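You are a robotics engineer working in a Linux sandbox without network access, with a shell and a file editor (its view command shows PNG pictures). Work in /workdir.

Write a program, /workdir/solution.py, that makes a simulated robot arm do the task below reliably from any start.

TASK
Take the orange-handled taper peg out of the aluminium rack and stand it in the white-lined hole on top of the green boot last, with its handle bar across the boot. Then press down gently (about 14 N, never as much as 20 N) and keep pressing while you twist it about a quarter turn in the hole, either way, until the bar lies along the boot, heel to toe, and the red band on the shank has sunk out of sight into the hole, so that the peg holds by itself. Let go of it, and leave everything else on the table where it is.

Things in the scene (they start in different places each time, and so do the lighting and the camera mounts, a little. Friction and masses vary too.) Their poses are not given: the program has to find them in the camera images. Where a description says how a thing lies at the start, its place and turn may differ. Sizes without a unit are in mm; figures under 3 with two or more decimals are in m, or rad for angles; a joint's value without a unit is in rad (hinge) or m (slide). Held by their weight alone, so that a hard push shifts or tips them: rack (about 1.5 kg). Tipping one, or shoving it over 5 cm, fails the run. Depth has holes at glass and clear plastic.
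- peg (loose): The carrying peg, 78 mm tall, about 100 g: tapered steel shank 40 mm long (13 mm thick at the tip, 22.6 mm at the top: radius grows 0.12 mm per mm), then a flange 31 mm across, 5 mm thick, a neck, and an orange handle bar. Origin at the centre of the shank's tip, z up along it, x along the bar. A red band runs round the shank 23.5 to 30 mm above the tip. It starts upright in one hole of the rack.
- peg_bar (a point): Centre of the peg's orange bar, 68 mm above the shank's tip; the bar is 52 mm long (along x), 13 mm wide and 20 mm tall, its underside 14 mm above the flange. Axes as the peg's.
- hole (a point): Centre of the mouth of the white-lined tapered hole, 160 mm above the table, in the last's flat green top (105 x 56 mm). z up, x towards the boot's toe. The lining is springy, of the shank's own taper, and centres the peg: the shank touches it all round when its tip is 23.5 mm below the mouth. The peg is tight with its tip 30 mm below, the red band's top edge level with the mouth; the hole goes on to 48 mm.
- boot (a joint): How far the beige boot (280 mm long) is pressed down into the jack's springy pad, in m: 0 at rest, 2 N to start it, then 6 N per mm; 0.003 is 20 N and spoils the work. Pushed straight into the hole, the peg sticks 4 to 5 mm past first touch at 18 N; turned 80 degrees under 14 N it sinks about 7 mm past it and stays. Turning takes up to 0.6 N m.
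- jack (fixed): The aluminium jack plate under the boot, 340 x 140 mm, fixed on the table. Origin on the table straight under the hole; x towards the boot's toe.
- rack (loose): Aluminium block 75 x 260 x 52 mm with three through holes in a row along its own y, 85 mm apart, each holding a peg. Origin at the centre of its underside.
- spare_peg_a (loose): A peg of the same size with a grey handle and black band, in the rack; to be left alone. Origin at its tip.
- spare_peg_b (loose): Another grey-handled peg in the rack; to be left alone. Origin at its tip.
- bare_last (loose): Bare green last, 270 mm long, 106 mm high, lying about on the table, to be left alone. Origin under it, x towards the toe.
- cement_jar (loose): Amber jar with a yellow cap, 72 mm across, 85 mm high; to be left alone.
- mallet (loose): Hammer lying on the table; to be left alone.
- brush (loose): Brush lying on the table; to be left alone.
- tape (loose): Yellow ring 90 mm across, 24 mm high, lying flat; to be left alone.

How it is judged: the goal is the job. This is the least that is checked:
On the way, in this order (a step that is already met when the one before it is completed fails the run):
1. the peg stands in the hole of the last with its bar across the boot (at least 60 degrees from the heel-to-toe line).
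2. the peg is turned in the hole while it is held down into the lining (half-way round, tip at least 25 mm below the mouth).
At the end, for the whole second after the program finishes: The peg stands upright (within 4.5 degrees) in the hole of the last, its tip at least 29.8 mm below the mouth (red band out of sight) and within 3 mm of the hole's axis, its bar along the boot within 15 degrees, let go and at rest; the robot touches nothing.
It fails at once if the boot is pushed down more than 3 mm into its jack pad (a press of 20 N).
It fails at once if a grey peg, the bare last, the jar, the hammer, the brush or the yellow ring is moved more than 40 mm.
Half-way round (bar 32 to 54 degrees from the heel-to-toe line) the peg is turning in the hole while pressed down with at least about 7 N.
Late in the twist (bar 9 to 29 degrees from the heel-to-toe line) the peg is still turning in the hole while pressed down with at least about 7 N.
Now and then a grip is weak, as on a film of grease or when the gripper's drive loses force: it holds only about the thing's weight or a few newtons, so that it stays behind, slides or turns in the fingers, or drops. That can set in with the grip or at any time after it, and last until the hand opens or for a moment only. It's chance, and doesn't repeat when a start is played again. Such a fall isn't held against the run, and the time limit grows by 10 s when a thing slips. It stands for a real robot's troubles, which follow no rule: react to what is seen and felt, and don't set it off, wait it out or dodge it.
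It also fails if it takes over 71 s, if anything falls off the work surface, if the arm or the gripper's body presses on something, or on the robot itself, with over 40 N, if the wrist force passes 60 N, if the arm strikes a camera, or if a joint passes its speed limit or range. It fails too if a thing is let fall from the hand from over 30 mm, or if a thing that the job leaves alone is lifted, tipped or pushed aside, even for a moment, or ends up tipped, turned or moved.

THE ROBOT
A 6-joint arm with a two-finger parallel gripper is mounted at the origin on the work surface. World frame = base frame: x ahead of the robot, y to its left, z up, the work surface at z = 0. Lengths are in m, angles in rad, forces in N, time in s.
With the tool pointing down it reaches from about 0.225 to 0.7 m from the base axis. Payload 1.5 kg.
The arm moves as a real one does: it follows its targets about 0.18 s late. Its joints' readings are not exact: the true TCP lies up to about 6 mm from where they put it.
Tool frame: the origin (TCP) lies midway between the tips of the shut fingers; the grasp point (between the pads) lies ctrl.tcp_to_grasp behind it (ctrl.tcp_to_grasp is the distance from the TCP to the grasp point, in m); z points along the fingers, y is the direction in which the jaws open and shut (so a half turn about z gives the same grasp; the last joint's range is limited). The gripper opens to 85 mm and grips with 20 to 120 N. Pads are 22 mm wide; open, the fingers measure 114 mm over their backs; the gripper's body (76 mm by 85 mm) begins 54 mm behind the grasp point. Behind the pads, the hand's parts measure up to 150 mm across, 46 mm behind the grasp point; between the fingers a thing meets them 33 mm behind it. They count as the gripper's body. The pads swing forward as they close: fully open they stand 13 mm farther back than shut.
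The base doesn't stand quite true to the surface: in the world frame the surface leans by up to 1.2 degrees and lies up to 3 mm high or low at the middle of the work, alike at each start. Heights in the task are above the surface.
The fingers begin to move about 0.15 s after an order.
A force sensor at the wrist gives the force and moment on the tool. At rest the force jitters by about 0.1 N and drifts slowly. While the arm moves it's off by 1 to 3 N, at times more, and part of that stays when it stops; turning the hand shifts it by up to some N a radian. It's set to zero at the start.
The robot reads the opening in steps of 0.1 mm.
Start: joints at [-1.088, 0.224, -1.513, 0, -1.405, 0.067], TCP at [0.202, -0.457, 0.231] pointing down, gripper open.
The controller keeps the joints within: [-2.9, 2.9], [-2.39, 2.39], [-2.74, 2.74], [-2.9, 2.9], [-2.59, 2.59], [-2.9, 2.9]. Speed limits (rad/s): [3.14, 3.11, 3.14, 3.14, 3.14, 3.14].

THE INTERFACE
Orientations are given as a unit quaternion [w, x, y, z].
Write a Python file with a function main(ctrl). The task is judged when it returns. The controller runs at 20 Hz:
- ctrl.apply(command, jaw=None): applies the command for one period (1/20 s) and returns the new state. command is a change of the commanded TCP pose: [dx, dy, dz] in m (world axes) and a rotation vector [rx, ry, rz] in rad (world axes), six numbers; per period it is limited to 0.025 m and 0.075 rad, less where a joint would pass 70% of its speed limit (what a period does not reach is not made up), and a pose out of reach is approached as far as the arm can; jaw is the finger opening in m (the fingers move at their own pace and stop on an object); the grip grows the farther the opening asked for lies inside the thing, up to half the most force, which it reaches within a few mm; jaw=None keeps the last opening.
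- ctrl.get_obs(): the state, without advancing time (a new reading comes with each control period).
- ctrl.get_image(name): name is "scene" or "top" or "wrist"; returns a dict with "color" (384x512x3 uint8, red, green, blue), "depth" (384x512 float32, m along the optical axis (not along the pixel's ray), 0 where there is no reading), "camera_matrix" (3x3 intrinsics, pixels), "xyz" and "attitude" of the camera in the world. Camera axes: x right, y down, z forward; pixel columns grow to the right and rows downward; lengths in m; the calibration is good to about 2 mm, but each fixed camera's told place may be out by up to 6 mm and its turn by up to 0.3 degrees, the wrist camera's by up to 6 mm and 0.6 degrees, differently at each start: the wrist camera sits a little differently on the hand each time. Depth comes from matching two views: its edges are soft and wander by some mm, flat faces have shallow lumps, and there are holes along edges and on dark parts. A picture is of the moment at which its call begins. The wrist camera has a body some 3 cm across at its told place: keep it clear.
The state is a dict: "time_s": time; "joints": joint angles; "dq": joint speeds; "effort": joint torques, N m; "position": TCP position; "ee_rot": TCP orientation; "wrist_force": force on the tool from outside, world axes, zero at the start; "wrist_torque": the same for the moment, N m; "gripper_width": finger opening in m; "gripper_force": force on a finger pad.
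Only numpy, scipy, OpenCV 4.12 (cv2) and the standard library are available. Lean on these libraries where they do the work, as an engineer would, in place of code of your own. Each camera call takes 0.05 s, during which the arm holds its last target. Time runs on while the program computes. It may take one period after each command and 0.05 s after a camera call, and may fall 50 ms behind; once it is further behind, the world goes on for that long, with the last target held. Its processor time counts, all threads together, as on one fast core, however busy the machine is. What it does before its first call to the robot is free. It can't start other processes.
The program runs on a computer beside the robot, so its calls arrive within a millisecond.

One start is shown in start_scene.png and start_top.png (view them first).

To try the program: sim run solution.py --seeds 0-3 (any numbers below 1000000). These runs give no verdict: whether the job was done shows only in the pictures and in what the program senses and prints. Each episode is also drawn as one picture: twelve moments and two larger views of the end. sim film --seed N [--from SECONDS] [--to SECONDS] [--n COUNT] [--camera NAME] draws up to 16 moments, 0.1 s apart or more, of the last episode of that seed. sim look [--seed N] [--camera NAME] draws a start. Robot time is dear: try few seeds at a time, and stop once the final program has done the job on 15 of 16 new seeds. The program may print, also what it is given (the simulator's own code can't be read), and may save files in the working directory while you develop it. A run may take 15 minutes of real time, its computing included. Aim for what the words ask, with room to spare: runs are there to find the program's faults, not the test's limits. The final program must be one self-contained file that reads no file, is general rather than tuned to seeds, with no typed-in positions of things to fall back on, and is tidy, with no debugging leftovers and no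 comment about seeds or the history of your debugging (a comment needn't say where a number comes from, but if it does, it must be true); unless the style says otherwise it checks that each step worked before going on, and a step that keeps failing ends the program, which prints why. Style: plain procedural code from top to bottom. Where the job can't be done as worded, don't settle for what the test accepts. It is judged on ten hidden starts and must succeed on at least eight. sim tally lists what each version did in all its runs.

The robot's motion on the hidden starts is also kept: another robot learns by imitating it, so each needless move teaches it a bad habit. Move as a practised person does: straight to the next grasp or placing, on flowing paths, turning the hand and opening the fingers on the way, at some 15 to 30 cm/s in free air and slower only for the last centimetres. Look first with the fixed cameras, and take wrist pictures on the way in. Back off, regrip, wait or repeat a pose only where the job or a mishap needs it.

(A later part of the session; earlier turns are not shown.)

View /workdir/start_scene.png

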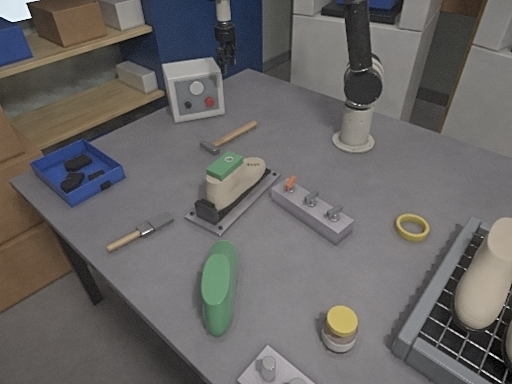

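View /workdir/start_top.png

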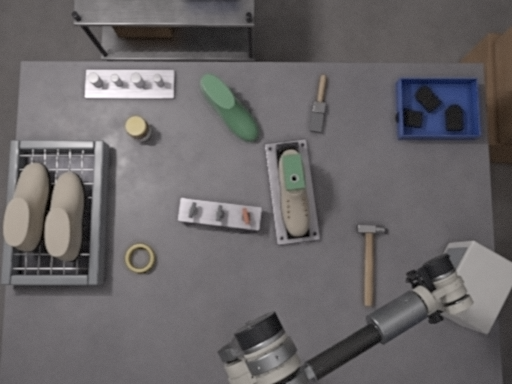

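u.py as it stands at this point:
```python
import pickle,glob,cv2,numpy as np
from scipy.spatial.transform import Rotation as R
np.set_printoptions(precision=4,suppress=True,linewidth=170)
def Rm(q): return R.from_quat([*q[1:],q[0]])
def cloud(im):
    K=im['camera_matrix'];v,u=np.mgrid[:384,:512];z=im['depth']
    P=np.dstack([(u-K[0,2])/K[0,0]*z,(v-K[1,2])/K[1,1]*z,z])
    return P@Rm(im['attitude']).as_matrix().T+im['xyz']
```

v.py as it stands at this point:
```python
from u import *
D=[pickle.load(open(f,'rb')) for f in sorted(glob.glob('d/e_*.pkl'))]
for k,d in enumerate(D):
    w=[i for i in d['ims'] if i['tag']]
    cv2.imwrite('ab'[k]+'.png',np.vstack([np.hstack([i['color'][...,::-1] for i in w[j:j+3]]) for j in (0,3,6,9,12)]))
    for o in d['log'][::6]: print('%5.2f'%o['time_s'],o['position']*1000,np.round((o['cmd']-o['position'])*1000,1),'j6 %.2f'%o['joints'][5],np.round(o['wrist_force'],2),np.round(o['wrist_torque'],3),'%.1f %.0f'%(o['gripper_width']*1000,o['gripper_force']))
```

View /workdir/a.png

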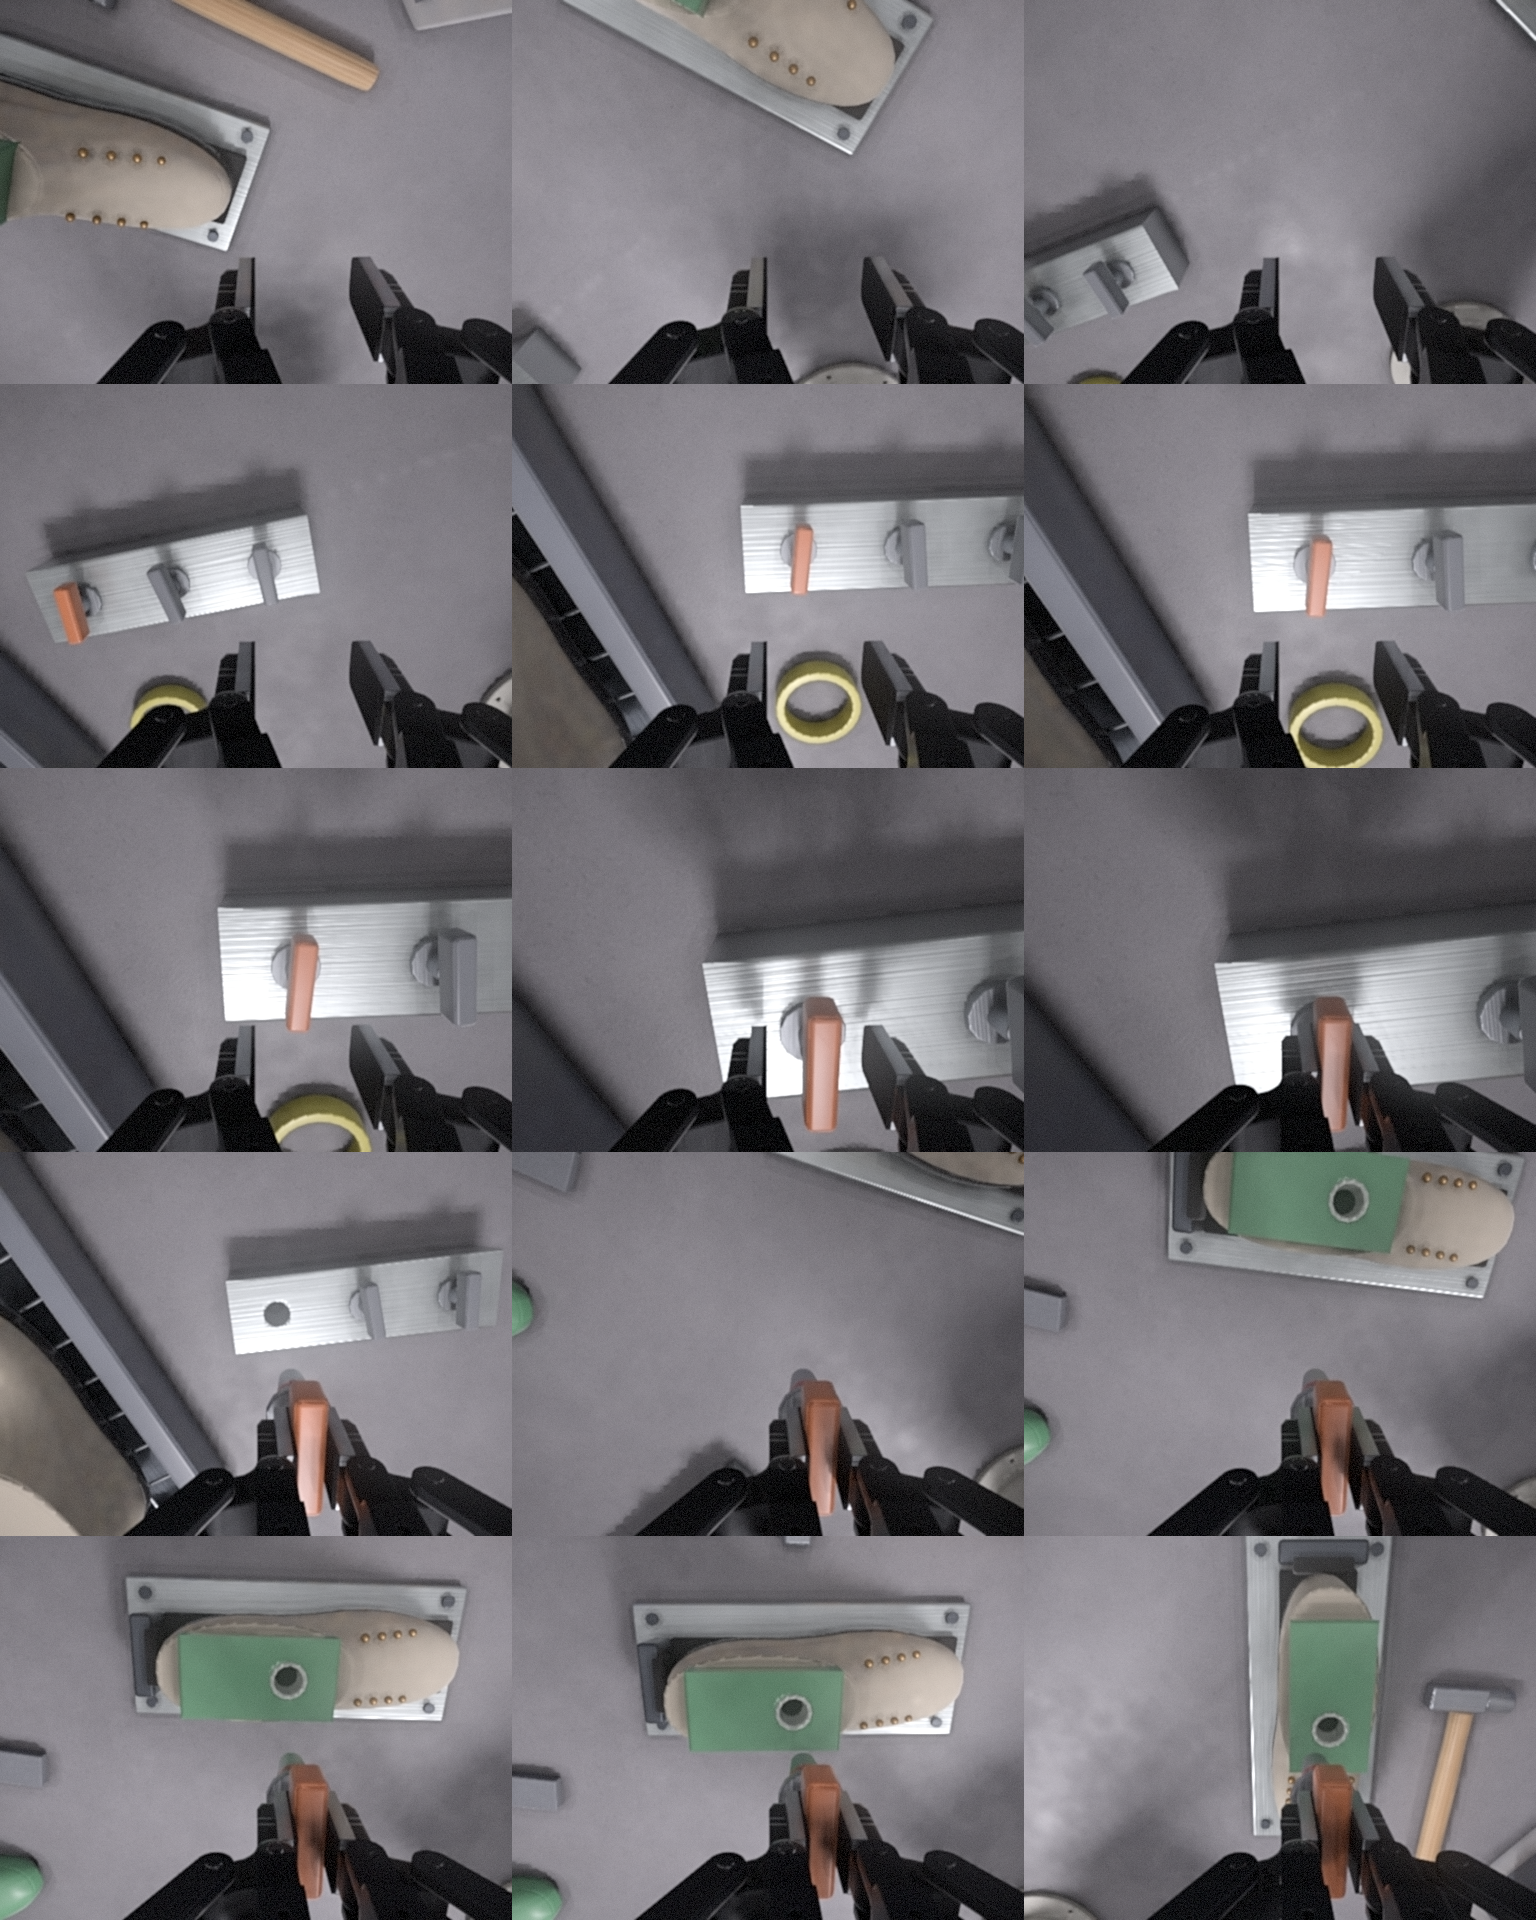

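```bash
cd /workdir; cat > v.py <<'E'
from u import *
D=[pickle.load(open(f,'rb')) for f in sorted(glob.glob('d/e_*.pkl'))]
rows=[]
for d in D:
  w=[i for i in d['ims'] if i['tag']]
  for im in (w[7],w[9],w[13]):
    P=((cloud(im)-im['obs']['position'])@Rm(im['obs']['ee_rot']).as_matrix()+d['off'])*1000
    m=(im['depth']>0)&(abs(P[...,2]-10)<50)&(abs(P[...,0])<40)&(abs(P[...,1])<20)
    t=[]
    for a,b,oa,ob,wd,mm in ((0,2,40,40,80,m&(abs(P[...,1])<4)),(1,2,40,40,80,m),(0,1,40,50,80,m)):
        c=np.zeros((100*3,wd*3,3),'u1')+40;Q=P[mm]
        for g in range(-60,61,10):
            cv2.line(c,((g+oa)*3,0),((g+oa)*3,999),(60,60,0) if g else (0,0,200));cv2.line(c,(0,(g+ob)*3),(999,(g+ob)*3),(60,60,0) if g else (0,0,200))
        c[np.clip((Q[:,b]+ob)*3,0,299).astype(int),((Q[:,a]+oa)*3).astype(int)]=np.clip(im['color'][mm][:,::-1]*1.3+40,0,255)
        t.append(c)
    t.append(cv2.resize(im['color'][205:355,250:380,::-1],None,fx=2,fy=2))
    t.append(cv2.resize(cv2.applyColorMap(np.clip((im['depth']-.1)*1800,0,255).astype('u1'),cv2.COLORMAP_TURBO)[205:355,250:380],None,fx=2,fy=2))
    rows.append(np.hstack(t))
cv2.imwrite('a.png',np.vstack(rows))
rows=[]
for d in D:
  w=[i for i in d['ims'] if i['tag']];t=[]
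  for im in w[11:15]:
    P=cloud(im)+Rm(im['obs']['ee_rot']).apply(d['off']);h=cv2.cvtColor(im['color'],cv2.COLOR_RGB2HSV)
    g=((h[...,0]>50)&(h[...,0]<85)&(h[...,1]>50)&(P[...,2]>.14)).astype('u1')
    cs,hi=cv2.findContours(((h[...,0]>50)&(h[...,0]<85)&(h[...,1]>50)).astype('u1'),cv2.RETR_CCOMP,cv2.CHAIN_APPROX_NONE)
    c=max([c for c,k in zip(cs,hi[0]) if k[3]>=0],key=cv2.contourArea)[:,0]
    Q=P[cv2.erode(g,np.ones((7,7)))>0];pl=np.linalg.lstsq(np.c_[Q[:,:2],np.ones(len(Q))],Q[:,2],rcond=None)[0]
    K=im['camera_matrix'];ray=Rm(im['attitude']).apply(np.c_[(c-K[:2,2])/K[0,0],np.ones(len(c))]);o=im['xyz']+Rm(im['obs']['ee_rot']).apply(d['off'])
    n=np.r_[-pl[:2],1];X=o+ray*((pl[2]-o@n)/(ray@n))[:,None]
    e=cv2.fitEllipse((X[:,:2]*1000).astype('f4'));print(np.round(e[0],2),np.round(e[1],1),'z',X[:,2].mean().round(4),pl[:2],im['obs']['position'])
    u,v=c.mean(0).astype(int);t.append(cv2.resize(im['color'][v-35:v+35,u-35:u+35,::-1],None,fx=5,fy=5))
  rows.append(np.hstack(t))
cv2.imwrite('b.png',np.vstack(rows))
E
python3 v.py
```

View /workdir/a.png

View /workdir/b.png

```text
[ 416.51 -301.54] [26.8 27.6] z 0.1683 [0.0222 0.0596] [ 0.4118 -0.2036  0.2725]
[ 416.82 -301.74] [26.9 29.4] z 0.1687 [ 0.0444 -0.183 ] [ 0.4114 -0.2661  0.2723]
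[ 416.89 -301.66] [27.3 31.2] z 0.1686 [ 0.0605 -0.2957] [ 0.4121 -0.288   0.2706]
[ 415.37 -302.36] [27.7 29.4] z 0.1667 [0.0598 0.132 ] [ 0.412  -0.288   0.2705]
[ 493.95 -223.29] [26.7 28.4] z 0.1698 [-0.0118 -0.0928] [ 0.4945 -0.1658  0.272 ]
[ 494.18 -223.23] [27.5 30.9] z 0.1691 [-0.0619 -0.2464] [ 0.4961 -0.2087  0.271 ]
[ 494.32 -222.93] [27.8 33.3] z 0.1686 [-0.0918 -0.3437] [ 0.4965 -0.2237  0.2706]
[ 492.35 -222.25] [27.8 28.6] z 0.1678 [0.1171 0.0655] [ 0.4964 -0.2239  0.2705]
```

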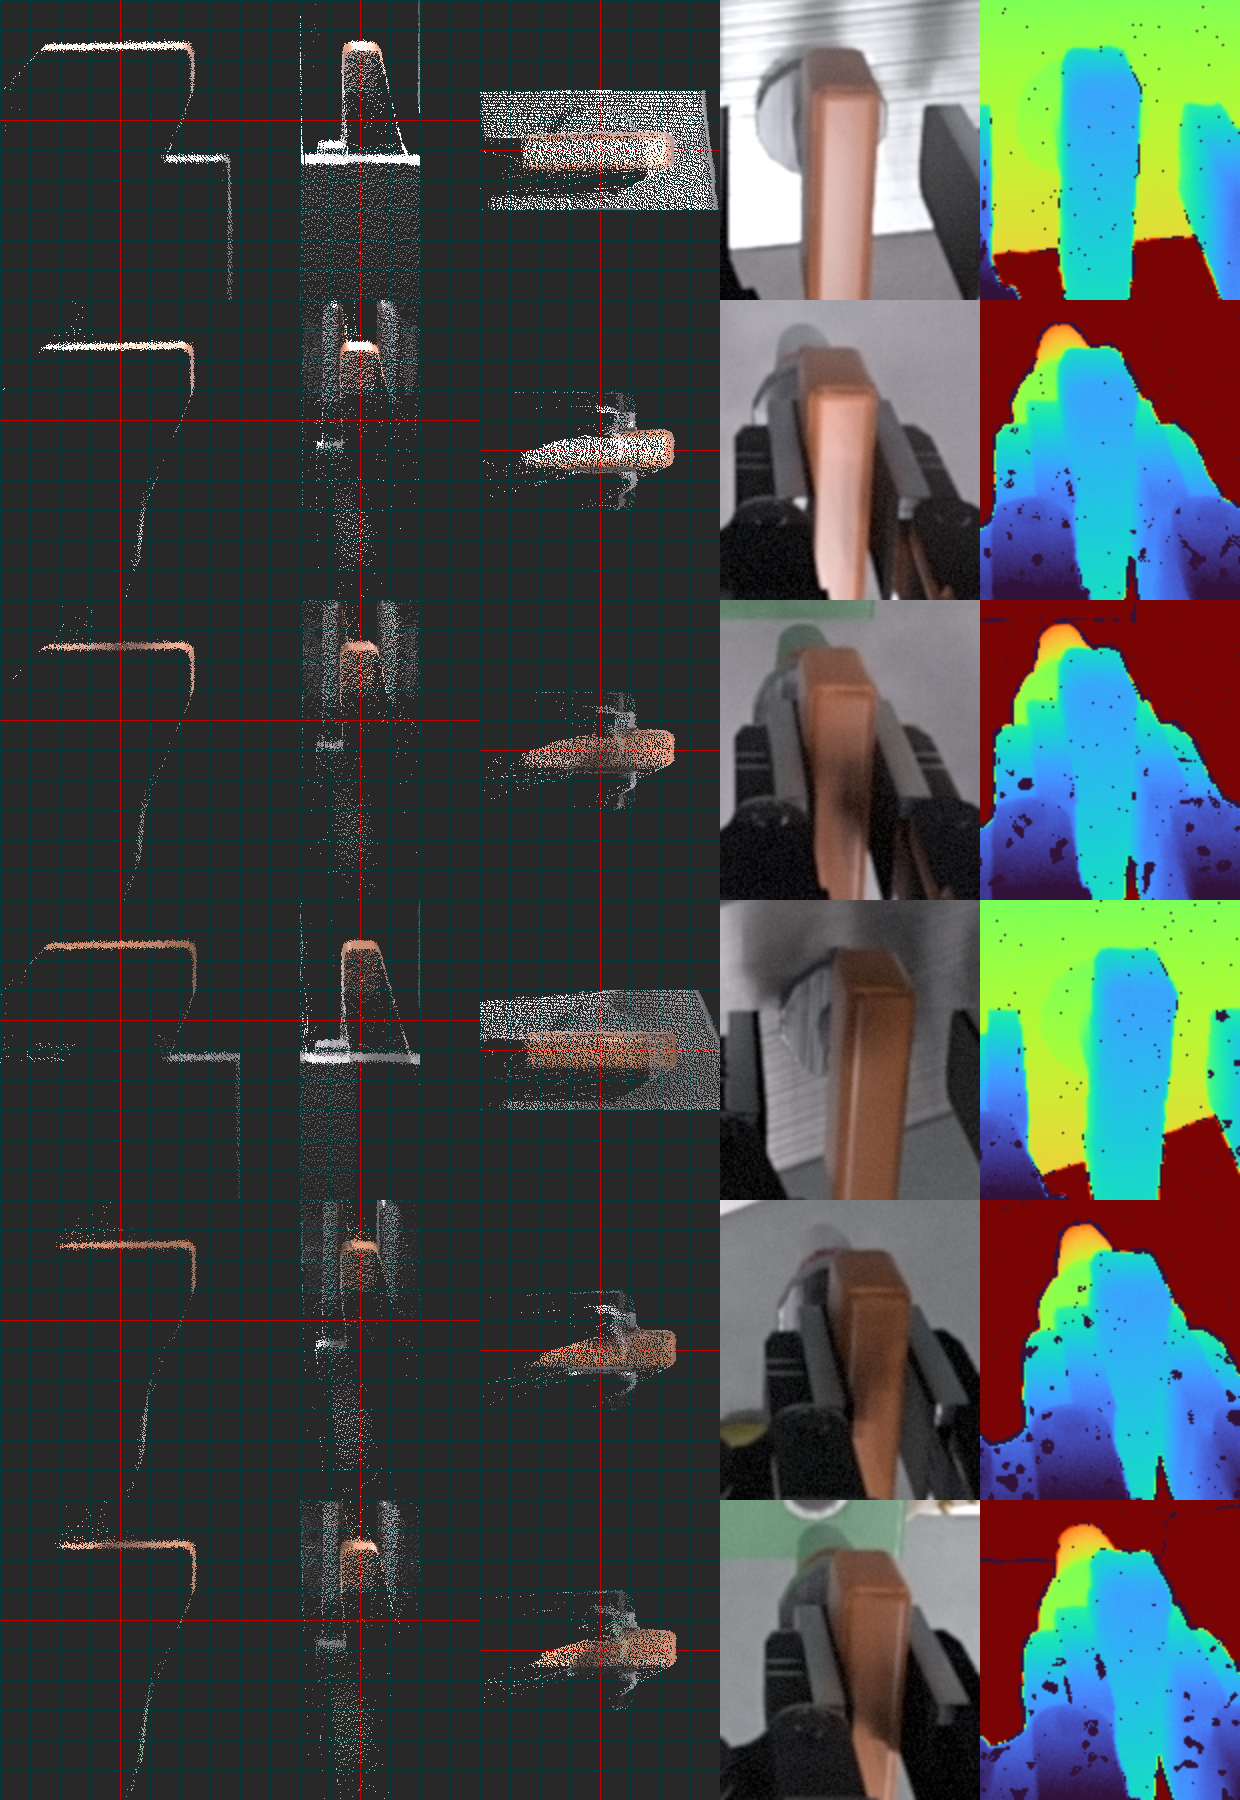

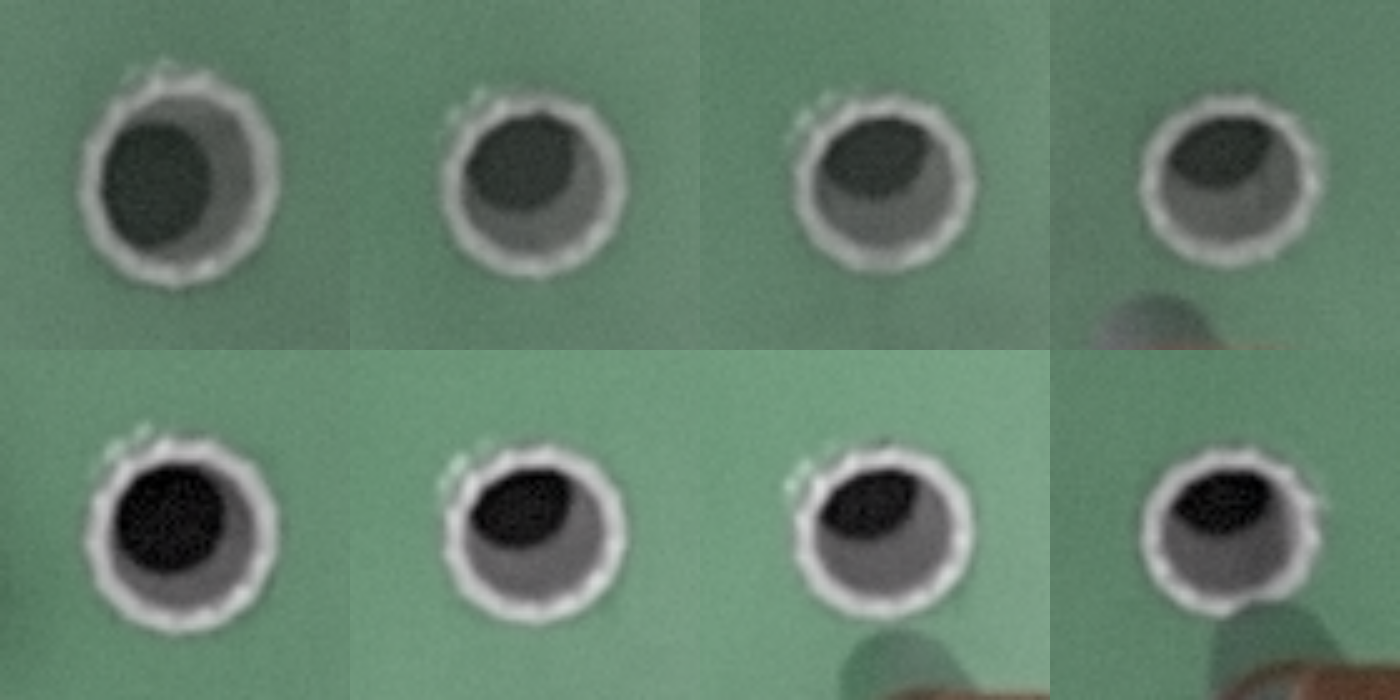

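```bash
cd /workdir; cat > solution.py <<'E'
"""Take the orange peg from the rack, stand it in the boot last and twist it tight."""
from types import SimpleNamespace

import cv2
import numpy as np
from scipy.interpolate import BSpline
from scipy.optimize import least_squares
from scipy.spatial.transform import Rotation

DT = 0.05
FLIP = Rotation.from_euler("x", np.pi)      # between an upright frame and a hand pointing down

# The peg, in its own frame: origin at the tip, z up the shank, x along the bar.
BAR_CENTRE = np.array([0.0, 0.0, 0.068])
BAR_HALF = np.array([0.026, 0.0065, 0.010])
PEG_HEIGHT = 0.078
GRIP_HEIGHT = 0.051         # of the TCP above the tip
TOUCH_DEPTH = 0.0235        # of the tip below the mouth, when the shank meets the lining
TIGHT_DEPTH = 0.030
LAST_HEIGHT = 0.160

OPEN = 0.036
SHUT = 0.0
PRESS = 15.0
TWIST_RATE = 0.75


class Failure(Exception):
    """A step that cannot be completed."""


# ---------------------------------------------------------------- geometry

def rotation(quat):
    return Rotation.from_quat(np.roll(quat, -1))


def heading(rot):
    x = rot.apply([1.0, 0.0, 0.0])
    return np.arctan2(x[1], x[0])


def nearest_half_turn(yaw, near):
    """The heading of the same undirected line that is closest to `near`."""
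    return near + (yaw - near + np.pi / 2) % np.pi - np.pi / 2


def upright(cell, yaw):
    """A frame that stands square on the table with the given heading."""
    return Rotation.from_rotvec(np.cross([0.0, 0.0, 1.0], cell.up)) * Rotation.from_euler("z", yaw)


def height(cell, points):
    return points @ cell.up - cell.level


def long_axis(points):
    """Heading of the direction in which the points spread most."""
    x, y = np.linalg.eigh(np.cov(points[:, :2].T))[1][:, 1]
    return np.arctan2(y, x)


def thin(points, count):
    return points[::max(1, len(points) // count)]


def peg_distance(points):
    """Signed distance from points, given in the peg's frame, to its bar, flange and shank."""
    def solid(excess):
        return np.linalg.norm(np.maximum(excess, 0), axis=1) + np.minimum(excess.max(axis=1), 0)

    radius, z = np.hypot(points[:, 0], points[:, 1]), points[:, 2]
    bar = solid(np.abs(points - BAR_CENTRE) - BAR_HALF + 0.002) - 0.002
    flange = solid(np.c_[radius - 0.0155, np.abs(z - 0.0425) - 0.0025])
    shank = solid(np.c_[radius - 0.0065 - 0.12 * z, np.abs(z - 0.02) - 0.02])
    return np.minimum(bar, np.minimum(flange, shank))


def fit_peg(points, centre, rot, turn_axes):
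    """Refine a guess of the bar's centre and attitude; it may turn about `turn_axes` (peg frame)."""
    turn_axes = np.array(turn_axes, float)

    def pose(x):
        return centre + x[:3], rot * Rotation.from_rotvec(x[3:] @ turn_axes)

    def misfit(x):
        c, r = pose(x)
        return np.r_[peg_distance((points - c) @ r.as_matrix() + BAR_CENTRE), 0.1 * x[:3]]

    scale = np.r_[np.full(3, 0.001), np.full(len(turn_axes), 0.03)]
    fit = least_squares(misfit, np.zeros(len(scale)), x_scale=scale, loss="soft_l1",
                        f_scale=0.0005, ftol=1e-4, gtol=None, max_nfev=15)
    c, r = pose(fit.x)
    return SimpleNamespace(tip=c - r.apply(BAR_CENTRE), rot=r,
                           share=np.mean(np.abs(fit.fun) < 0.0015))


# ---------------------------------------------------------------- seeing

def look(arm, camera):
    """A picture, with each pixel's ray and point in the world."""
    obs = arm.ctrl.get_obs()
    image = arm.ctrl.get_image(camera)
    hand_rot = rotation(obs["ee_rot"])
    eye = np.array(image["xyz"], float)
    if camera == "wrist":
        eye += hand_rot.apply(arm.camera_shift)
    depth = image["depth"]
    v, u = np.indices(depth.shape, dtype=np.float32)
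    to_ray = rotation(image["attitude"]).as_matrix() @ np.linalg.inv(image["camera_matrix"])
    rays = cv2.transform(cv2.merge([u, v, np.ones_like(u)]), to_ray)
    return SimpleNamespace(hsv=cv2.cvtColor(image["color"], cv2.COLOR_RGB2HSV), eye=eye, rays=rays,
                           points=rays * depth[..., None] + eye.astype(np.float32), valid=depth > 0,
                           hand_pos=obs["position"], hand_rot=hand_rot)


def in_hand(view, points):
    return (points - view.hand_pos) @ view.hand_rot.as_matrix()


def orange(view, saturation):
    return cv2.inRange(view.hsv, (3, saturation, 45), (13, 255, 255)) > 0


def green(view):
    return cv2.inRange(view.hsv, (48, 32, 35), (88, 255, 255)) > 0


def largest_blob(mask):
    count, labels, stats, _ = cv2.connectedComponentsWithStats(mask.astype(np.uint8))
    return labels == 1 + np.argmax(stats[1:, cv2.CC_STAT_AREA]) if count > 1 else mask


def on_bench(view):
    """Pixels that show something within the arm's reach."""
    x, y = view.points[..., 0], view.points[..., 1]
    return view.valid & (x > 0.15) & (x * x + y * y < 0.75 ** 2)


def calibrate_wrist_camera(arm):
    """Find the camera's mounting error from where it sees the pads of the wide-open fingers."""
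    view = look(arm, "wrist")
    p = in_hand(view, view.points[view.valid & (view.points[..., 2] > view.hand_pos[2] - 0.01)])
    p = p[(np.abs(p[:, 0]) < 0.025) & (np.abs(np.abs(p[:, 1]) - 0.045) < 0.015) & (p[:, 2] > -0.04)]
    pads = p[p[:, 2] < -0.02]
    if len(pads) < 300:
        raise Failure("the wrist camera does not see the fingers")
    edge = np.percentile(pads[:, 0], 85)
    edge = np.median(pads[np.abs(pads[:, 0] - edge) < 0.0015, 0])
    faces = pads[np.abs(pads[:, 0] - (edge - 0.011)) < 0.005, 1]
    middle = (np.median(faces[faces > 0]) + np.median(faces[faces < 0])) / 2
    end = np.percentile(p[np.abs(p[:, 0] - edge) < 0.001, 2], 99)
    arm.camera_shift = np.clip([0.011 - edge, -middle, -0.0138 - end], -0.008, 0.008)


def find_table(view):
    points = thin(view.points[on_bench(view) & (np.abs(view.points[..., 2]) < 0.025)], 3000)
    basis = np.c_[points[:, :2], np.ones(len(points))]
    near = np.ones(len(points), bool)
    for band in (0.01, 0.006, 0.004, 0.004):
        plane = np.linalg.lstsq(basis[near], points[near, 2], rcond=None)[0]
        near = np.abs(basis @ plane - points[:, 2]) < band
    up = np.r_[-plane[:2], 1.0]
    return SimpleNamespace(up=up / np.linalg.norm(up), level=plane[2])


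def find_last(view, cell):
    """Rough place and heading of the green top, and of the hole in it, from the top camera."""
    level = np.abs(height(cell, view.points) - LAST_HEIGHT) < 0.015
    top = largest_blob(on_bench(view) & green(view) & level)
    if top.sum() < 100:
        raise Failure("the green top of the last is not to be seen")
    hull = cv2.fillConvexPoly(np.zeros(top.shape, np.uint8), cv2.convexHull(cv2.findNonZero(top.astype(np.uint8))), 1)
    inside = (cv2.erode(hull, np.ones((5, 5))) > 0) & view.valid
    cell.mouth = view.points[inside][np.argmin(view.hsv[inside, 2])].astype(float)
    cell.mouth += cell.up * (LAST_HEIGHT - height(cell, cell.mouth))
    cell.boot_yaw = long_axis(view.points[top])


def find_peg_in_rack(views, cell):
    """Rough pose of the standing orange peg, from the fixed camera that shows most of its bar."""
    found = []
    for view in views:
        level = np.abs(height(cell, view.points) - 0.085) < 0.02
        found.append(view.points[largest_blob(on_bench(view) & orange(view, 55) & level)])
    bar = max(found, key=len)
    if len(bar) < 12:
        raise Failure("no orange peg is to be seen in the rack")
    centre = bar.mean(axis=0).astype(float)
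    return SimpleNamespace(tip=centre + cell.up * (0.012 - height(cell, centre)),
                           rot=upright(cell, long_axis(bar)))


def see_standing_peg(view, cell, guess):
    """Pose of the upright peg near `guess` in a wrist picture, or None."""
    centre = guess.tip + guess.rot.apply(BAR_CENTRE)
    mask = orange(view, 45) & view.valid
    mask[mask] = np.linalg.norm(view.points[mask] - centre, axis=1) < 0.06
    mask = largest_blob(mask).astype(np.uint8)
    if mask.sum() < 150:
        return None
    cv2.fillConvexPoly(mask, cv2.convexHull(cv2.findNonZero(mask)), 1)     # takes in the highlights
    points = thin(view.points[(cv2.erode(mask, np.ones((3, 3))) > 0) & view.valid], 400)
    top = np.percentile(points @ cell.up, 80)
    points = points[points @ cell.up > top - 0.02]
    face = points[points @ cell.up > top - 0.003]
    rot = upright(cell, nearest_half_turn(long_axis(face), heading(guess.rot)))
    peg = fit_peg(points, face.mean(axis=0) - cell.up * BAR_HALF[2], rot, [[0, 0, 1]])
    return peg if peg.share > 0.7 else None


def see_held_peg(view):
    """Pose of the peg between the fingers, in the tool frame, or None."""
    rows = slice(view.valid.shape[0] // 3, None)
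    near = view.valid[rows] & (np.abs(view.points[rows, :, 2] - view.hand_pos[2]) < 0.08)
    p = in_hand(view, view.points[rows][near])
    between = (np.abs(p[:, 1]) < 0.0045) & (np.abs(p[:, 0]) < 0.045) & (p[:, 2] > -0.045)
    bar = p[between & orange(view, 30)[rows][near]]
    if len(bar) < 100:
        return None
    centre = np.array([np.percentile(bar[:, 0], 95) - BAR_HALF[0], 0.0,
                       np.percentile(bar[:, 2], 30) + BAR_HALF[2]])
    p = p[between]
    p = p[peg_distance((p - centre) @ FLIP.as_matrix() + BAR_CENTRE) < 0.006]
    peg = fit_peg(thin(p, 500), centre, FLIP, [[0, 1, 0]])
    peg.tip[1] = 0.0        # the fingers centre it
    return peg if peg.share > 0.6 else None


def see_last_top(view, cell):
    """The green top in a wrist picture: its mask, its level along `up`, and its heading."""
    mask = green(view)
    solid = mask & view.valid
    offset = view.points[solid] - cell.mouth
    solid[solid] = (np.abs(offset @ cell.up) < 0.015) & (np.linalg.norm(offset, axis=1) < 0.11)
    if solid.sum() < 1500:
        return None
    points = thin(view.points[solid], 3000)
    level = np.median(points @ cell.up)
    face = points[np.abs(points @ cell.up - level) < 0.002]
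    angle = np.radians(cv2.minAreaRect(np.float32(face[:, :2] * 1000))[2])
    yaw = cell.boot_yaw + (angle - cell.boot_yaw + np.pi / 4) % (np.pi / 2) - np.pi / 4
    close = face[np.linalg.norm(face - cell.mouth, axis=1) < 0.035]
    return SimpleNamespace(mask=mask, level=np.median(close @ cell.up), yaw=yaw) if len(close) > 30 else None


def see_hole(view, cell):
    """Update the mouth from the rim of the white lining in a wrist picture; False if it isn't seen."""
    top = see_last_top(view, cell)
    if top is None:
        return False
    contours, _ = cv2.findContours(top.mask.astype(np.uint8), cv2.RETR_LIST, cv2.CHAIN_APPROX_NONE)
    for contour in sorted((c for c in contours if len(c) > 50), key=len, reverse=True):
        rays = view.rays[contour[:, 0, 1], contour[:, 0, 0]]
        rim = view.eye + rays * ((top.level - view.eye @ cell.up) / (rays @ cell.up))[:, None]
        middle = rim.mean(axis=0)
        if np.linalg.norm(middle - cell.mouth) > 0.03 or np.ptp(rim, axis=0).max() > 0.045:
            continue
        fit = least_squares(lambda x: np.linalg.norm(rim[:, :2] - x[:2], axis=1) - x[2],
                            [*middle[:2], 0.013], loss="cauchy", f_scale=0.0004)
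        if 0.011 < fit.x[2] < 0.016 and np.median(np.abs(fit.fun)) < 0.0007:
            cell.mouth, cell.boot_yaw = np.r_[fit.x[:2], middle[2]], top.yaw
            return True
    return False


# ---------------------------------------------------------------- moving

def step(arm, pos, rot, jaw=None):
    """Command one period."""
    move = pos - arm.pos
    arm.obs = arm.ctrl.apply(np.r_[move, (rot * arm.rot.inv()).as_rotvec()], jaw)
    arm.pos, arm.rot, arm.speed = pos, rot, np.linalg.norm(move) / DT
    arm.readings.append((rotation(arm.obs["ee_rot"]).as_matrix(), arm.obs["wrist_force"]))


def glide(arm, points, rot, speed, end_speed=0.0, jaw=None, stop=None):
    """Follow a spline with the control points `points`, turning to `rot` on the way.

    Returns False if `stop` ended the move early.
    """
    control = np.vstack([arm.pos, *points])
    degree = min(3, len(control) - 1)
    knots = np.r_[np.zeros(degree), np.linspace(0, 1, len(control) - degree + 1), np.ones(degree)]
    path = BSpline(knots, control, degree)(np.linspace(0, 1, 200))
    arc = np.r_[0, np.cumsum(np.linalg.norm(np.diff(path, axis=0), axis=1))]
    length = max(arc[-1], 1e-6)
    start_rot, turn = arm.rot, (rot * arm.rot.inv()).as_rotvec()
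    speed = min(speed, 0.8 * length / max(np.linalg.norm(turn), 1e-6))
    done, pace, accel = 0.0, arm.speed, 0.6
    while done < length:
        braking = np.sqrt(end_speed ** 2 + accel * (length - done))
        pace = min(speed, pace + accel * DT, braking)
        done = min(length, done + pace * DT)
        share = done / length
        step(arm, np.array([np.interp(done, arc, axis) for axis in path.T]),
             Rotation.from_rotvec(turn * share ** 2 * (3 - 2 * share)) * start_rot, jaw)
        if stop is not None and stop():
            return False
    arm.speed = end_speed
    return True


def settle(arm, tolerance=0.002):
    """Let the arm catch up with its target."""
    for _ in range(10):
        if np.linalg.norm(arm.obs["position"] - arm.pos) < tolerance:
            return
        step(arm, arm.pos, arm.rot)


def descend(arm, cell, pos, rot, speed, **options):
    """Go down to `pos`, lining up over it in the upper part of the way."""
    drop = (arm.pos - pos) @ cell.up
    return glide(arm, [arm.pos - cell.up * drop * 0.15, pos + cell.up * drop * 0.65,
                       pos + cell.up * drop * 0.35, pos], rot, speed, **options)


def force_gauge(arm, free_count):
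    """A function that reads the contact force, zeroed now.

    The sensor's offset turns with the hand; it is fitted to the readings made in free air.
    """
    rots, forces = (np.array(column) for column in zip(*arm.readings[:free_count]))
    basis = np.concatenate([rots[:, :2, :2], np.broadcast_to(np.eye(2), (len(rots), 2, 2))], axis=2)
    offset = np.r_[np.linalg.lstsq(basis.reshape(-1, 4), forces[:, :2].ravel(), rcond=0.01)[0][:2], 0.0]
    zero = np.mean([force - rot @ offset for rot, force in arm.readings[-8:]], axis=0)
    return lambda: arm.readings[-1][1] - arm.readings[-1][0] @ offset - zero


# ---------------------------------------------------------------- the job

def grip_pose(peg):
    return peg.tip + peg.rot.apply([0.0, 0.0, GRIP_HEIGHT]), peg.rot * FLIP


def hand_pose_for(held, tip, peg_rot):
    """Where the hand must be to bring the held peg to the given pose."""
    rot = peg_rot * held.rot.inv()
    return tip - rot.apply(held.tip), rot


def holding(arm):
    return arm.obs["gripper_width"] > 0.008


def close_fingers(arm):
    for _ in range(20):
        step(arm, arm.pos, arm.rot, SHUT)
        if arm.obs["gripper_force"] > 40:
            break
    return holding(arm)


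def main(ctrl):
    obs = ctrl.get_obs()
    arm = SimpleNamespace(ctrl=ctrl, obs=obs, pos=np.array(obs["position"]), rot=rotation(obs["ee_rot"]),
                          speed=0.0, camera_shift=np.zeros(3), readings=[])
    calibrate_wrist_camera(arm)
    top = look(arm, "top")
    cell = find_table(top)
    find_last(top, cell)
    peg = find_peg_in_rack([top, look(arm, "scene")], cell)
    up = cell.up
    print(arm.camera_shift, cell, peg.tip, heading(peg.rot))
    peg.rot = upright(cell, nearest_half_turn(heading(peg.rot), 0.0))
    pos, rot = grip_pose(peg)
    over = pos + up * 0.06
    cruise = over + up * (0.235 - height(cell, over))
    glide(arm, [arm.pos + (cruise - arm.pos) * 0.5, cruise, over], rot, 0.3, 0.1, OPEN)
    peg = see_standing_peg(look(arm, "wrist"), cell, peg)
    print(peg.tip, heading(peg.rot), peg.share)
    descend(arm, cell, *grip_pose(peg), 0.1)
    settle(arm)
    close_fingers(arm)
    across = nearest_half_turn(cell.boot_yaw + np.pi / 2, heading(arm.rot))
    over = cell.mouth + up * (GRIP_HEIGHT + 0.04)
    rise = (over - arm.pos) @ up
    glide(arm, [arm.pos + up * 0.1, arm.pos + up * (rise + 0.02), over + up * 0.04, over],
          upright(cell, across) * FLIP, 0.3, 0.04)
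    view = look(arm, "wrist")
    held = see_held_peg(view)
    print(see_hole(view, cell), cell, held.tip, (FLIP * held.rot).as_rotvec(degrees=True), held.share)
    across = nearest_half_turn(cell.boot_yaw + np.pi / 2, heading(arm.rot))
    descend(arm, cell, *hand_pose_for(held, cell.mouth + up * 0.002, upright(cell, across)), 0.06, end_speed=0.025)
    force = force_gauge(arm, len(arm.readings))
    along = nearest_half_turn(cell.boot_yaw, np.arctan2(cell.mouth[1], cell.mouth[0]))
    left = along - across
    rate, turning, hold = 0.0, False, 0
    for i in range(200):
        f = force()
        push = f @ up
        tip = arm.obs["position"] + rotation(arm.obs["ee_rot"]).apply(held.tip)
        depth = (cell.mouth - tip) @ up
        lead = (arm.obs["position"] - arm.pos) @ up
        if depth + lead < TOUCH_DEPTH - 0.002 and push < 3:
            sink = 0.025
        else:
            sink = np.clip(0.0008 * (PRESS - push - 2000 * (lead - 0.0006)), -0.01, 0.01)
        side = f - up * push
        side = side * max(0, 1 - 1.0 / max(np.linalg.norm(side), 1e-6))
        turning = turning or push > PRESS - 2.5
        rate = min(TWIST_RATE, rate + 0.12, np.sqrt(3 * abs(left)), abs(left) / DT) if turning else 0
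        d = np.sign(left) * rate * DT
        left -= d
        spin = Rotation.from_rotvec(up * d)
        lever = arm.rot.apply(held.tip)
        step(arm, arm.pos + lever - spin.apply(lever) + (0.00015 * side - up * sink) * DT, spin * arm.rot)
        print("%.2f d %.2f lead %.2f left %.0f" % (arm.obs["time_s"], depth * 1e3, lead * 1e3, np.degrees(left)), f.round(1), arm.obs["wrist_torque"].round(2), ((tip - cell.mouth)[:2] * 1e3).round(2), "%.1f %.0f" % (arm.obs["gripper_width"] * 1e3, arm.obs["gripper_force"]))
        hold += abs(left) < 1e-6
        if hold > 10:
            break
    view = look(arm, "wrist")
    h, t = see_held_peg(view), see_last_top(view, cell)
    print("held depth", t.level - (view.hand_pos + view.hand_rot.apply(h.tip)) @ up, "boot", cell.mouth @ up - t.level, h.tip)
    for i in range(12):
        step(arm, arm.pos, arm.rot, OPEN)
    glide(arm, [arm.pos + up * 0.06], arm.rot, 0.15)
    settle(arm)
    view = look(arm, "wrist")
    p, t = see_standing_peg(view, cell, SimpleNamespace(tip=cell.mouth - up * 0.03, rot=upright(cell, along))), see_last_top(view, cell)
    print("free depth", t.level - p.tip @ up, np.degrees(heading(p.rot) - t.yaw), p.tip - cell.mouth)
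    look(arm, "scene")
E
cat > wrap.txt <<'E'

_main = main
def main(ctrl):
    import pickle, time, traceback
    np.set_printoptions(precision=4, suppress=True, linewidth=200)
    log, ims = [], []
    class C:
        tcp_to_grasp = ctrl.tcp_to_grasp
        def get_obs(s): return ctrl.get_obs()
        def get_image(s, n):
            o = ctrl.get_obs(); im = ctrl.get_image(n); ims.append(dict(im, obs=o, name=n)); return im
        def apply(s, c, jaw=None):
            o = ctrl.apply(c, jaw); log.append(dict(o, cmd=np.array(c), jaw=jaw)); return o
    try: _main(C())
    except Exception: print(traceback.format_exc())
    name = 'd/r_%d.pkl' % (time.time() * 1000 % 1e9); print(name)
    pickle.dump(dict(log=log, ims=ims), open(name, 'wb'))
E
cat > dev.sh <<'E'
cat solution.py $2 wrap.txt > dev.py; sim run dev.py --seeds $1
E
cat > t.py <<'E'
from u import *
import solution as S,time
from types import SimpleNamespace as NS
class C:
    def __init__(s,im,o): s.im,s.o=im,o
    def get_obs(s): return s.o
    def get_image(s,n): return s.im
def arm(im,o,sh=np.zeros(3)): return NS(ctrl=C(im,o),camera_shift=sh)
if __name__=='__main__':
  for f in sorted(glob.glob('d/g_*.pkl')):
    d=pickle.load(open(f,'rb'));t=time.process_time();a=arm(d['wrist'],d['obs']);S.calibrate_wrist_camera(a)
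    top=S.look(arm(d['top'],d['obs']),'top');sc=S.look(arm(d['scene'],d['obs']),'scene');cell=S.find_table(top);S.find_last(top,cell)
    print(a.camera_shift,cell.mouth,cell.boot_yaw,[(p.tip,round(S.nearest_half_turn(S.heading(p.rot),0),2)) for p in (S.find_peg_in_rack([top],cell),S.find_peg_in_rack([sc],cell))],time.process_time()-t)
  for f in sorted(glob.glob('d/e_*.pkl')):
    d=pickle.load(open(f,'rb'));I=d['ims'];a=arm(I[0],I[0]['obs']);S.calibrate_wrist_camera(a);print(a.camera_shift)
    V=[S.look(arm(i,i['obs'],a.camera_shift),'wrist' if i['tag'] else 'top') for i in I]
    cell=S.find_table(V[1]);S.find_last(V[1],cell);g=S.find_peg_in_rack([V[1]],cell);print(cell,g.tip)
    for v in V[5:10]:
        t=time.process_time();p=S.see_standing_peg(v,cell,g);print(p and (p.tip,S.heading(p.rot),p.share),time.process_time()-t)
    for v in V[10:17]:
        t=time.process_time();p=S.see_held_peg(v);print(p and (p.tip,(S.FLIP*p.rot).as_rotvec(degrees=True),p.share),S.see_hole(v,cell),cell.mouth,cell.boot_yaw,time.process_time()-t)
    L=d['log'];q=np.array([o['joints'] for o in L]);P=np.array([o['position'] for o in L]);r=np.hypot(P[:,0],P[:,1])
    A=np.c_[np.sin(q[:,1]),np.sin(q[:,1]-q[:,2]),np.cos(q[:,1]-q[:,2]),np.ones(len(q))];print(np.linalg.lstsq(A,r)[:2])
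    A=np.c_[np.cos(q[:,1]),np.cos(q[:,1]-q[:,2]),np.sin(q[:,1]-q[:,2]),np.ones(len(q))];print(np.linalg.lstsq(A,P[:,2])[:2])
E
OMP_NUM_THREADS=1 python3 t.py
```

```text
[0.0055 0.0005 0.0029] [ 0.4286 -0.1584  0.1694] 2.838517214044315 [(array([0.6088, 0.2399, 0.0213]), np.float64(-1.06)), (array([0.6023, 0.2463, 0.0211]), np.float64(-0.99))] 0.12251359800000006
[ 0.004  -0.0006  0.0047] [ 0.4969 -0.2223  0.1625] 2.7624139208787124 [(array([0.495 , 0.2087, 0.0121]), np.float64(-0.46)), (array([0.4867, 0.2083, 0.012 ]), np.float64(-0.51))] 0.06681146399999993
[0.0003 0.0011 0.0058] [ 0.4252 -0.1707  0.1648] -3.061927179222114 [(array([0.5741, 0.1893, 0.015 ]), np.float64(-0.37)), (array([0.5773, 0.195 , 0.015 ]), np.float64(-0.32))] 0.07163612900000005
[0.0031 0.0053 0.0047] [ 0.4122 -0.2893  0.1611] -2.9996796539990522 [(array([0.4177, 0.3396, 0.0118]), np.float64(-0.51)), (array([0.4295, 0.331 , 0.012 ]), np.float64(-0.37))] 0.06704649200000001
[-0.0001  0.0012 -0.0009] [ 0.488  -0.2466  0.1655] -2.8101417928020873 [(array([0.6583, 0.0518, 0.0168]), np.float64(-0.43)), (array([0.6629, 0.0547, 0.0168]), np.float64(-0.29))] 0.07744024000000005
[-0.0029 -0.0002  0.0012] [ 0.6063 -0.2577  0.1619] 2.9011170525741554 [(array([0.4115, 0.1583, 0.0089]), np.float64(0.05)), (array([0.4184, 0.1571, 0.009 ]), np.float64(0.12))] 0.07746330699999993
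[0.0031 0.0054 0.0046]
namespace(up=array([-0.0091,  0.0029,  1.    ]), level=np.float64(-0.0031058492542008435), mouth=array([ 0.4127, -0.2901,  0.1615]), boot_yaw=np.float64(-3.002660722898438)) [0.4163 0.3409 0.0117]
(array([0.424 , 0.3312, 0.0117]), np.float64(2.6741159373169987), np.float64(0.9516129032258065)) 0.028509201999999956
(array([0.4231, 0.3319, 0.0107]), np.float64(2.7303199713117547), np.float64(0.965183752417795)) 0.027804386999999764
(array([0.4229, 0.3321, 0.0107]), np.float64(2.6336977280920504), np.float64(0.9829424307036247)) 0.02688427200000021
(array([0.4226, 0.3315, 0.0106]), np.float64(2.687813603510827), np.float64(0.9681372549019608)) 0.026410252999999884
(array([0.423 , 0.331 , 0.0105]), np.float64(2.6737929957384416), np.float64(0.9856115107913669)) 0.02816694799999997
(array([-0.0002,  0.    ,  0.058 ]), array([-0.    , -1.2165,  0.    ]), np.float64(0.9157303370786517)) False [ 0.4127 -0.2901  0.1615] -3.002660722898438 0.06032708900000028
(array([-0.0009,  0.    ,  0.058 ]), array([-0.    , -0.8806,  0.    ]), np.float64(0.9698681732580038)) False [ 0.4127 -0.2901  0.1615] -3.002660722898438 0.029670337000000213
(array([-0.0011,  0.    ,  0.058 ]), array([-0.    , -0.6545,  0.    ]), np.float64(0.9714828897338403)) False [ 0.4127 -0.2901  0.1615] -3.002660722898438 0.030338202999999897
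(array([-0.001 ,  0.    ,  0.0581]), array([-0.    , -0.6147,  0.    ]), np.float64(0.9774011299435028)) True [ 0.4163 -0.3015  0.1631] -2.979226479698928 0.03769413599999982
(array([-0.001 ,  0.    ,  0.0581]), array([-0.    , -0.6499,  0.    ]), np.float64(0.9828897338403042)) True [ 0.4167 -0.3017  0.1634] -2.989064263344708 0.037694359000000066
(array([-0.0011,  0.    ,  0.058 ]), array([-0.    , -0.6301,  0.    ]), np.float64(0.9715370018975332)) True [ 0.4168 -0.3018  0.1634] -2.988908485065695 0.0368615619999999
(array([-0.001 ,  0.    ,  0.0581]), array([-0.    , -0.7259,  0.    ]), np.float64(0.9736842105263158)) True [ 0.4159 -0.3019  0.1634] -2.9840961196864084 0.03885842299999975
(array([ 0.3541,  0.4274, -0.0018, -0.0001]), array([0.0002]))
(array([ 0.3566,  0.4253,  0.0003, -0.0463]), array([0.]))
[ 0.004  -0.0006  0.0047]
namespace(up=array([-0.0116,  0.0059,  0.9999]), level=np.float64(-0.004225590719160712), mouth=array([ 0.4961, -0.2216,  0.1629]), boot_yaw=np.float64(2.7673476127945227)) [0.4942 0.21   0.0123]
(array([0.4921, 0.2102, 0.0143]), np.float64(2.6639000675561535), np.float64(0.9775862068965517)) 0.03642992999999972
(array([0.4907, 0.2103, 0.0126]), np.float64(2.6776237262959817), np.float64(0.9676258992805755)) 0.025898778000000178
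(array([0.4907, 0.2098, 0.0126]), np.float64(2.6647601137033465), np.float64(0.9673704414587332)) 0.029054675000000252
(array([0.4904, 0.2096, 0.0125]), np.float64(2.6729633967331057), np.float64(0.9890350877192983)) 0.027847994000000043
(array([0.4903, 0.2092, 0.0126]), np.float64(2.671375851472072), np.float64(0.9976958525345622)) 0.033874738000000626
(array([0.0009, 0.    , 0.0577]), array([-0.    , -1.6227,  0.    ]), np.float64(0.9092495636998255)) False [ 0.4961 -0.2216  0.1629] 2.7673476127945227 0.034349160000000545
(array([-0.0001,  0.    ,  0.0577]), array([-0.    , -0.8961,  0.    ]), np.float64(0.9703832752613241)) False [ 0.4961 -0.2216  0.1629] 2.7673476127945227 0.027039593000000473
(array([0.0001, 0.    , 0.0577]), array([-0.    , -1.1565,  0.    ]), np.float64(0.9689119170984456)) False [ 0.4961 -0.2216  0.1629] 2.7673476127945227 0.038438061999999995
(array([0.0001, 0.    , 0.0577]), array([-0.    , -1.0782,  0.    ]), np.float64(0.9567474048442907)) True [ 0.4938 -0.223   0.1642] 2.755906074515411 0.04814469999999993
(array([-0.    ,  0.    ,  0.0578]), array([-0.    , -1.0771,  0.    ]), np.float64(0.9667250437828371)) True [ 0.4939 -0.2231  0.1641] 2.7548308232252916 0.03811777599999999
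(array([0.0002, 0.    , 0.0578]), array([-0.    , -1.2116,  0.    ]), np.float64(0.9739130434782609)) True [ 0.494  -0.2233  0.1641] 2.7508913421827916 0.04459467299999975
(array([0.    , 0.    , 0.0578]), array([-0.   , -1.036,  0.   ]), np.float64(0.967128027681661)) True [ 0.4929 -0.2221  0.1642] 2.753781138281637 0.041251493999999944
(array([0.3523, 0.4157, 0.0018, 0.0128]), array([0.0002]))
(array([ 0.3577,  0.4256, -0.001 , -0.0461]), array([0.]))
```

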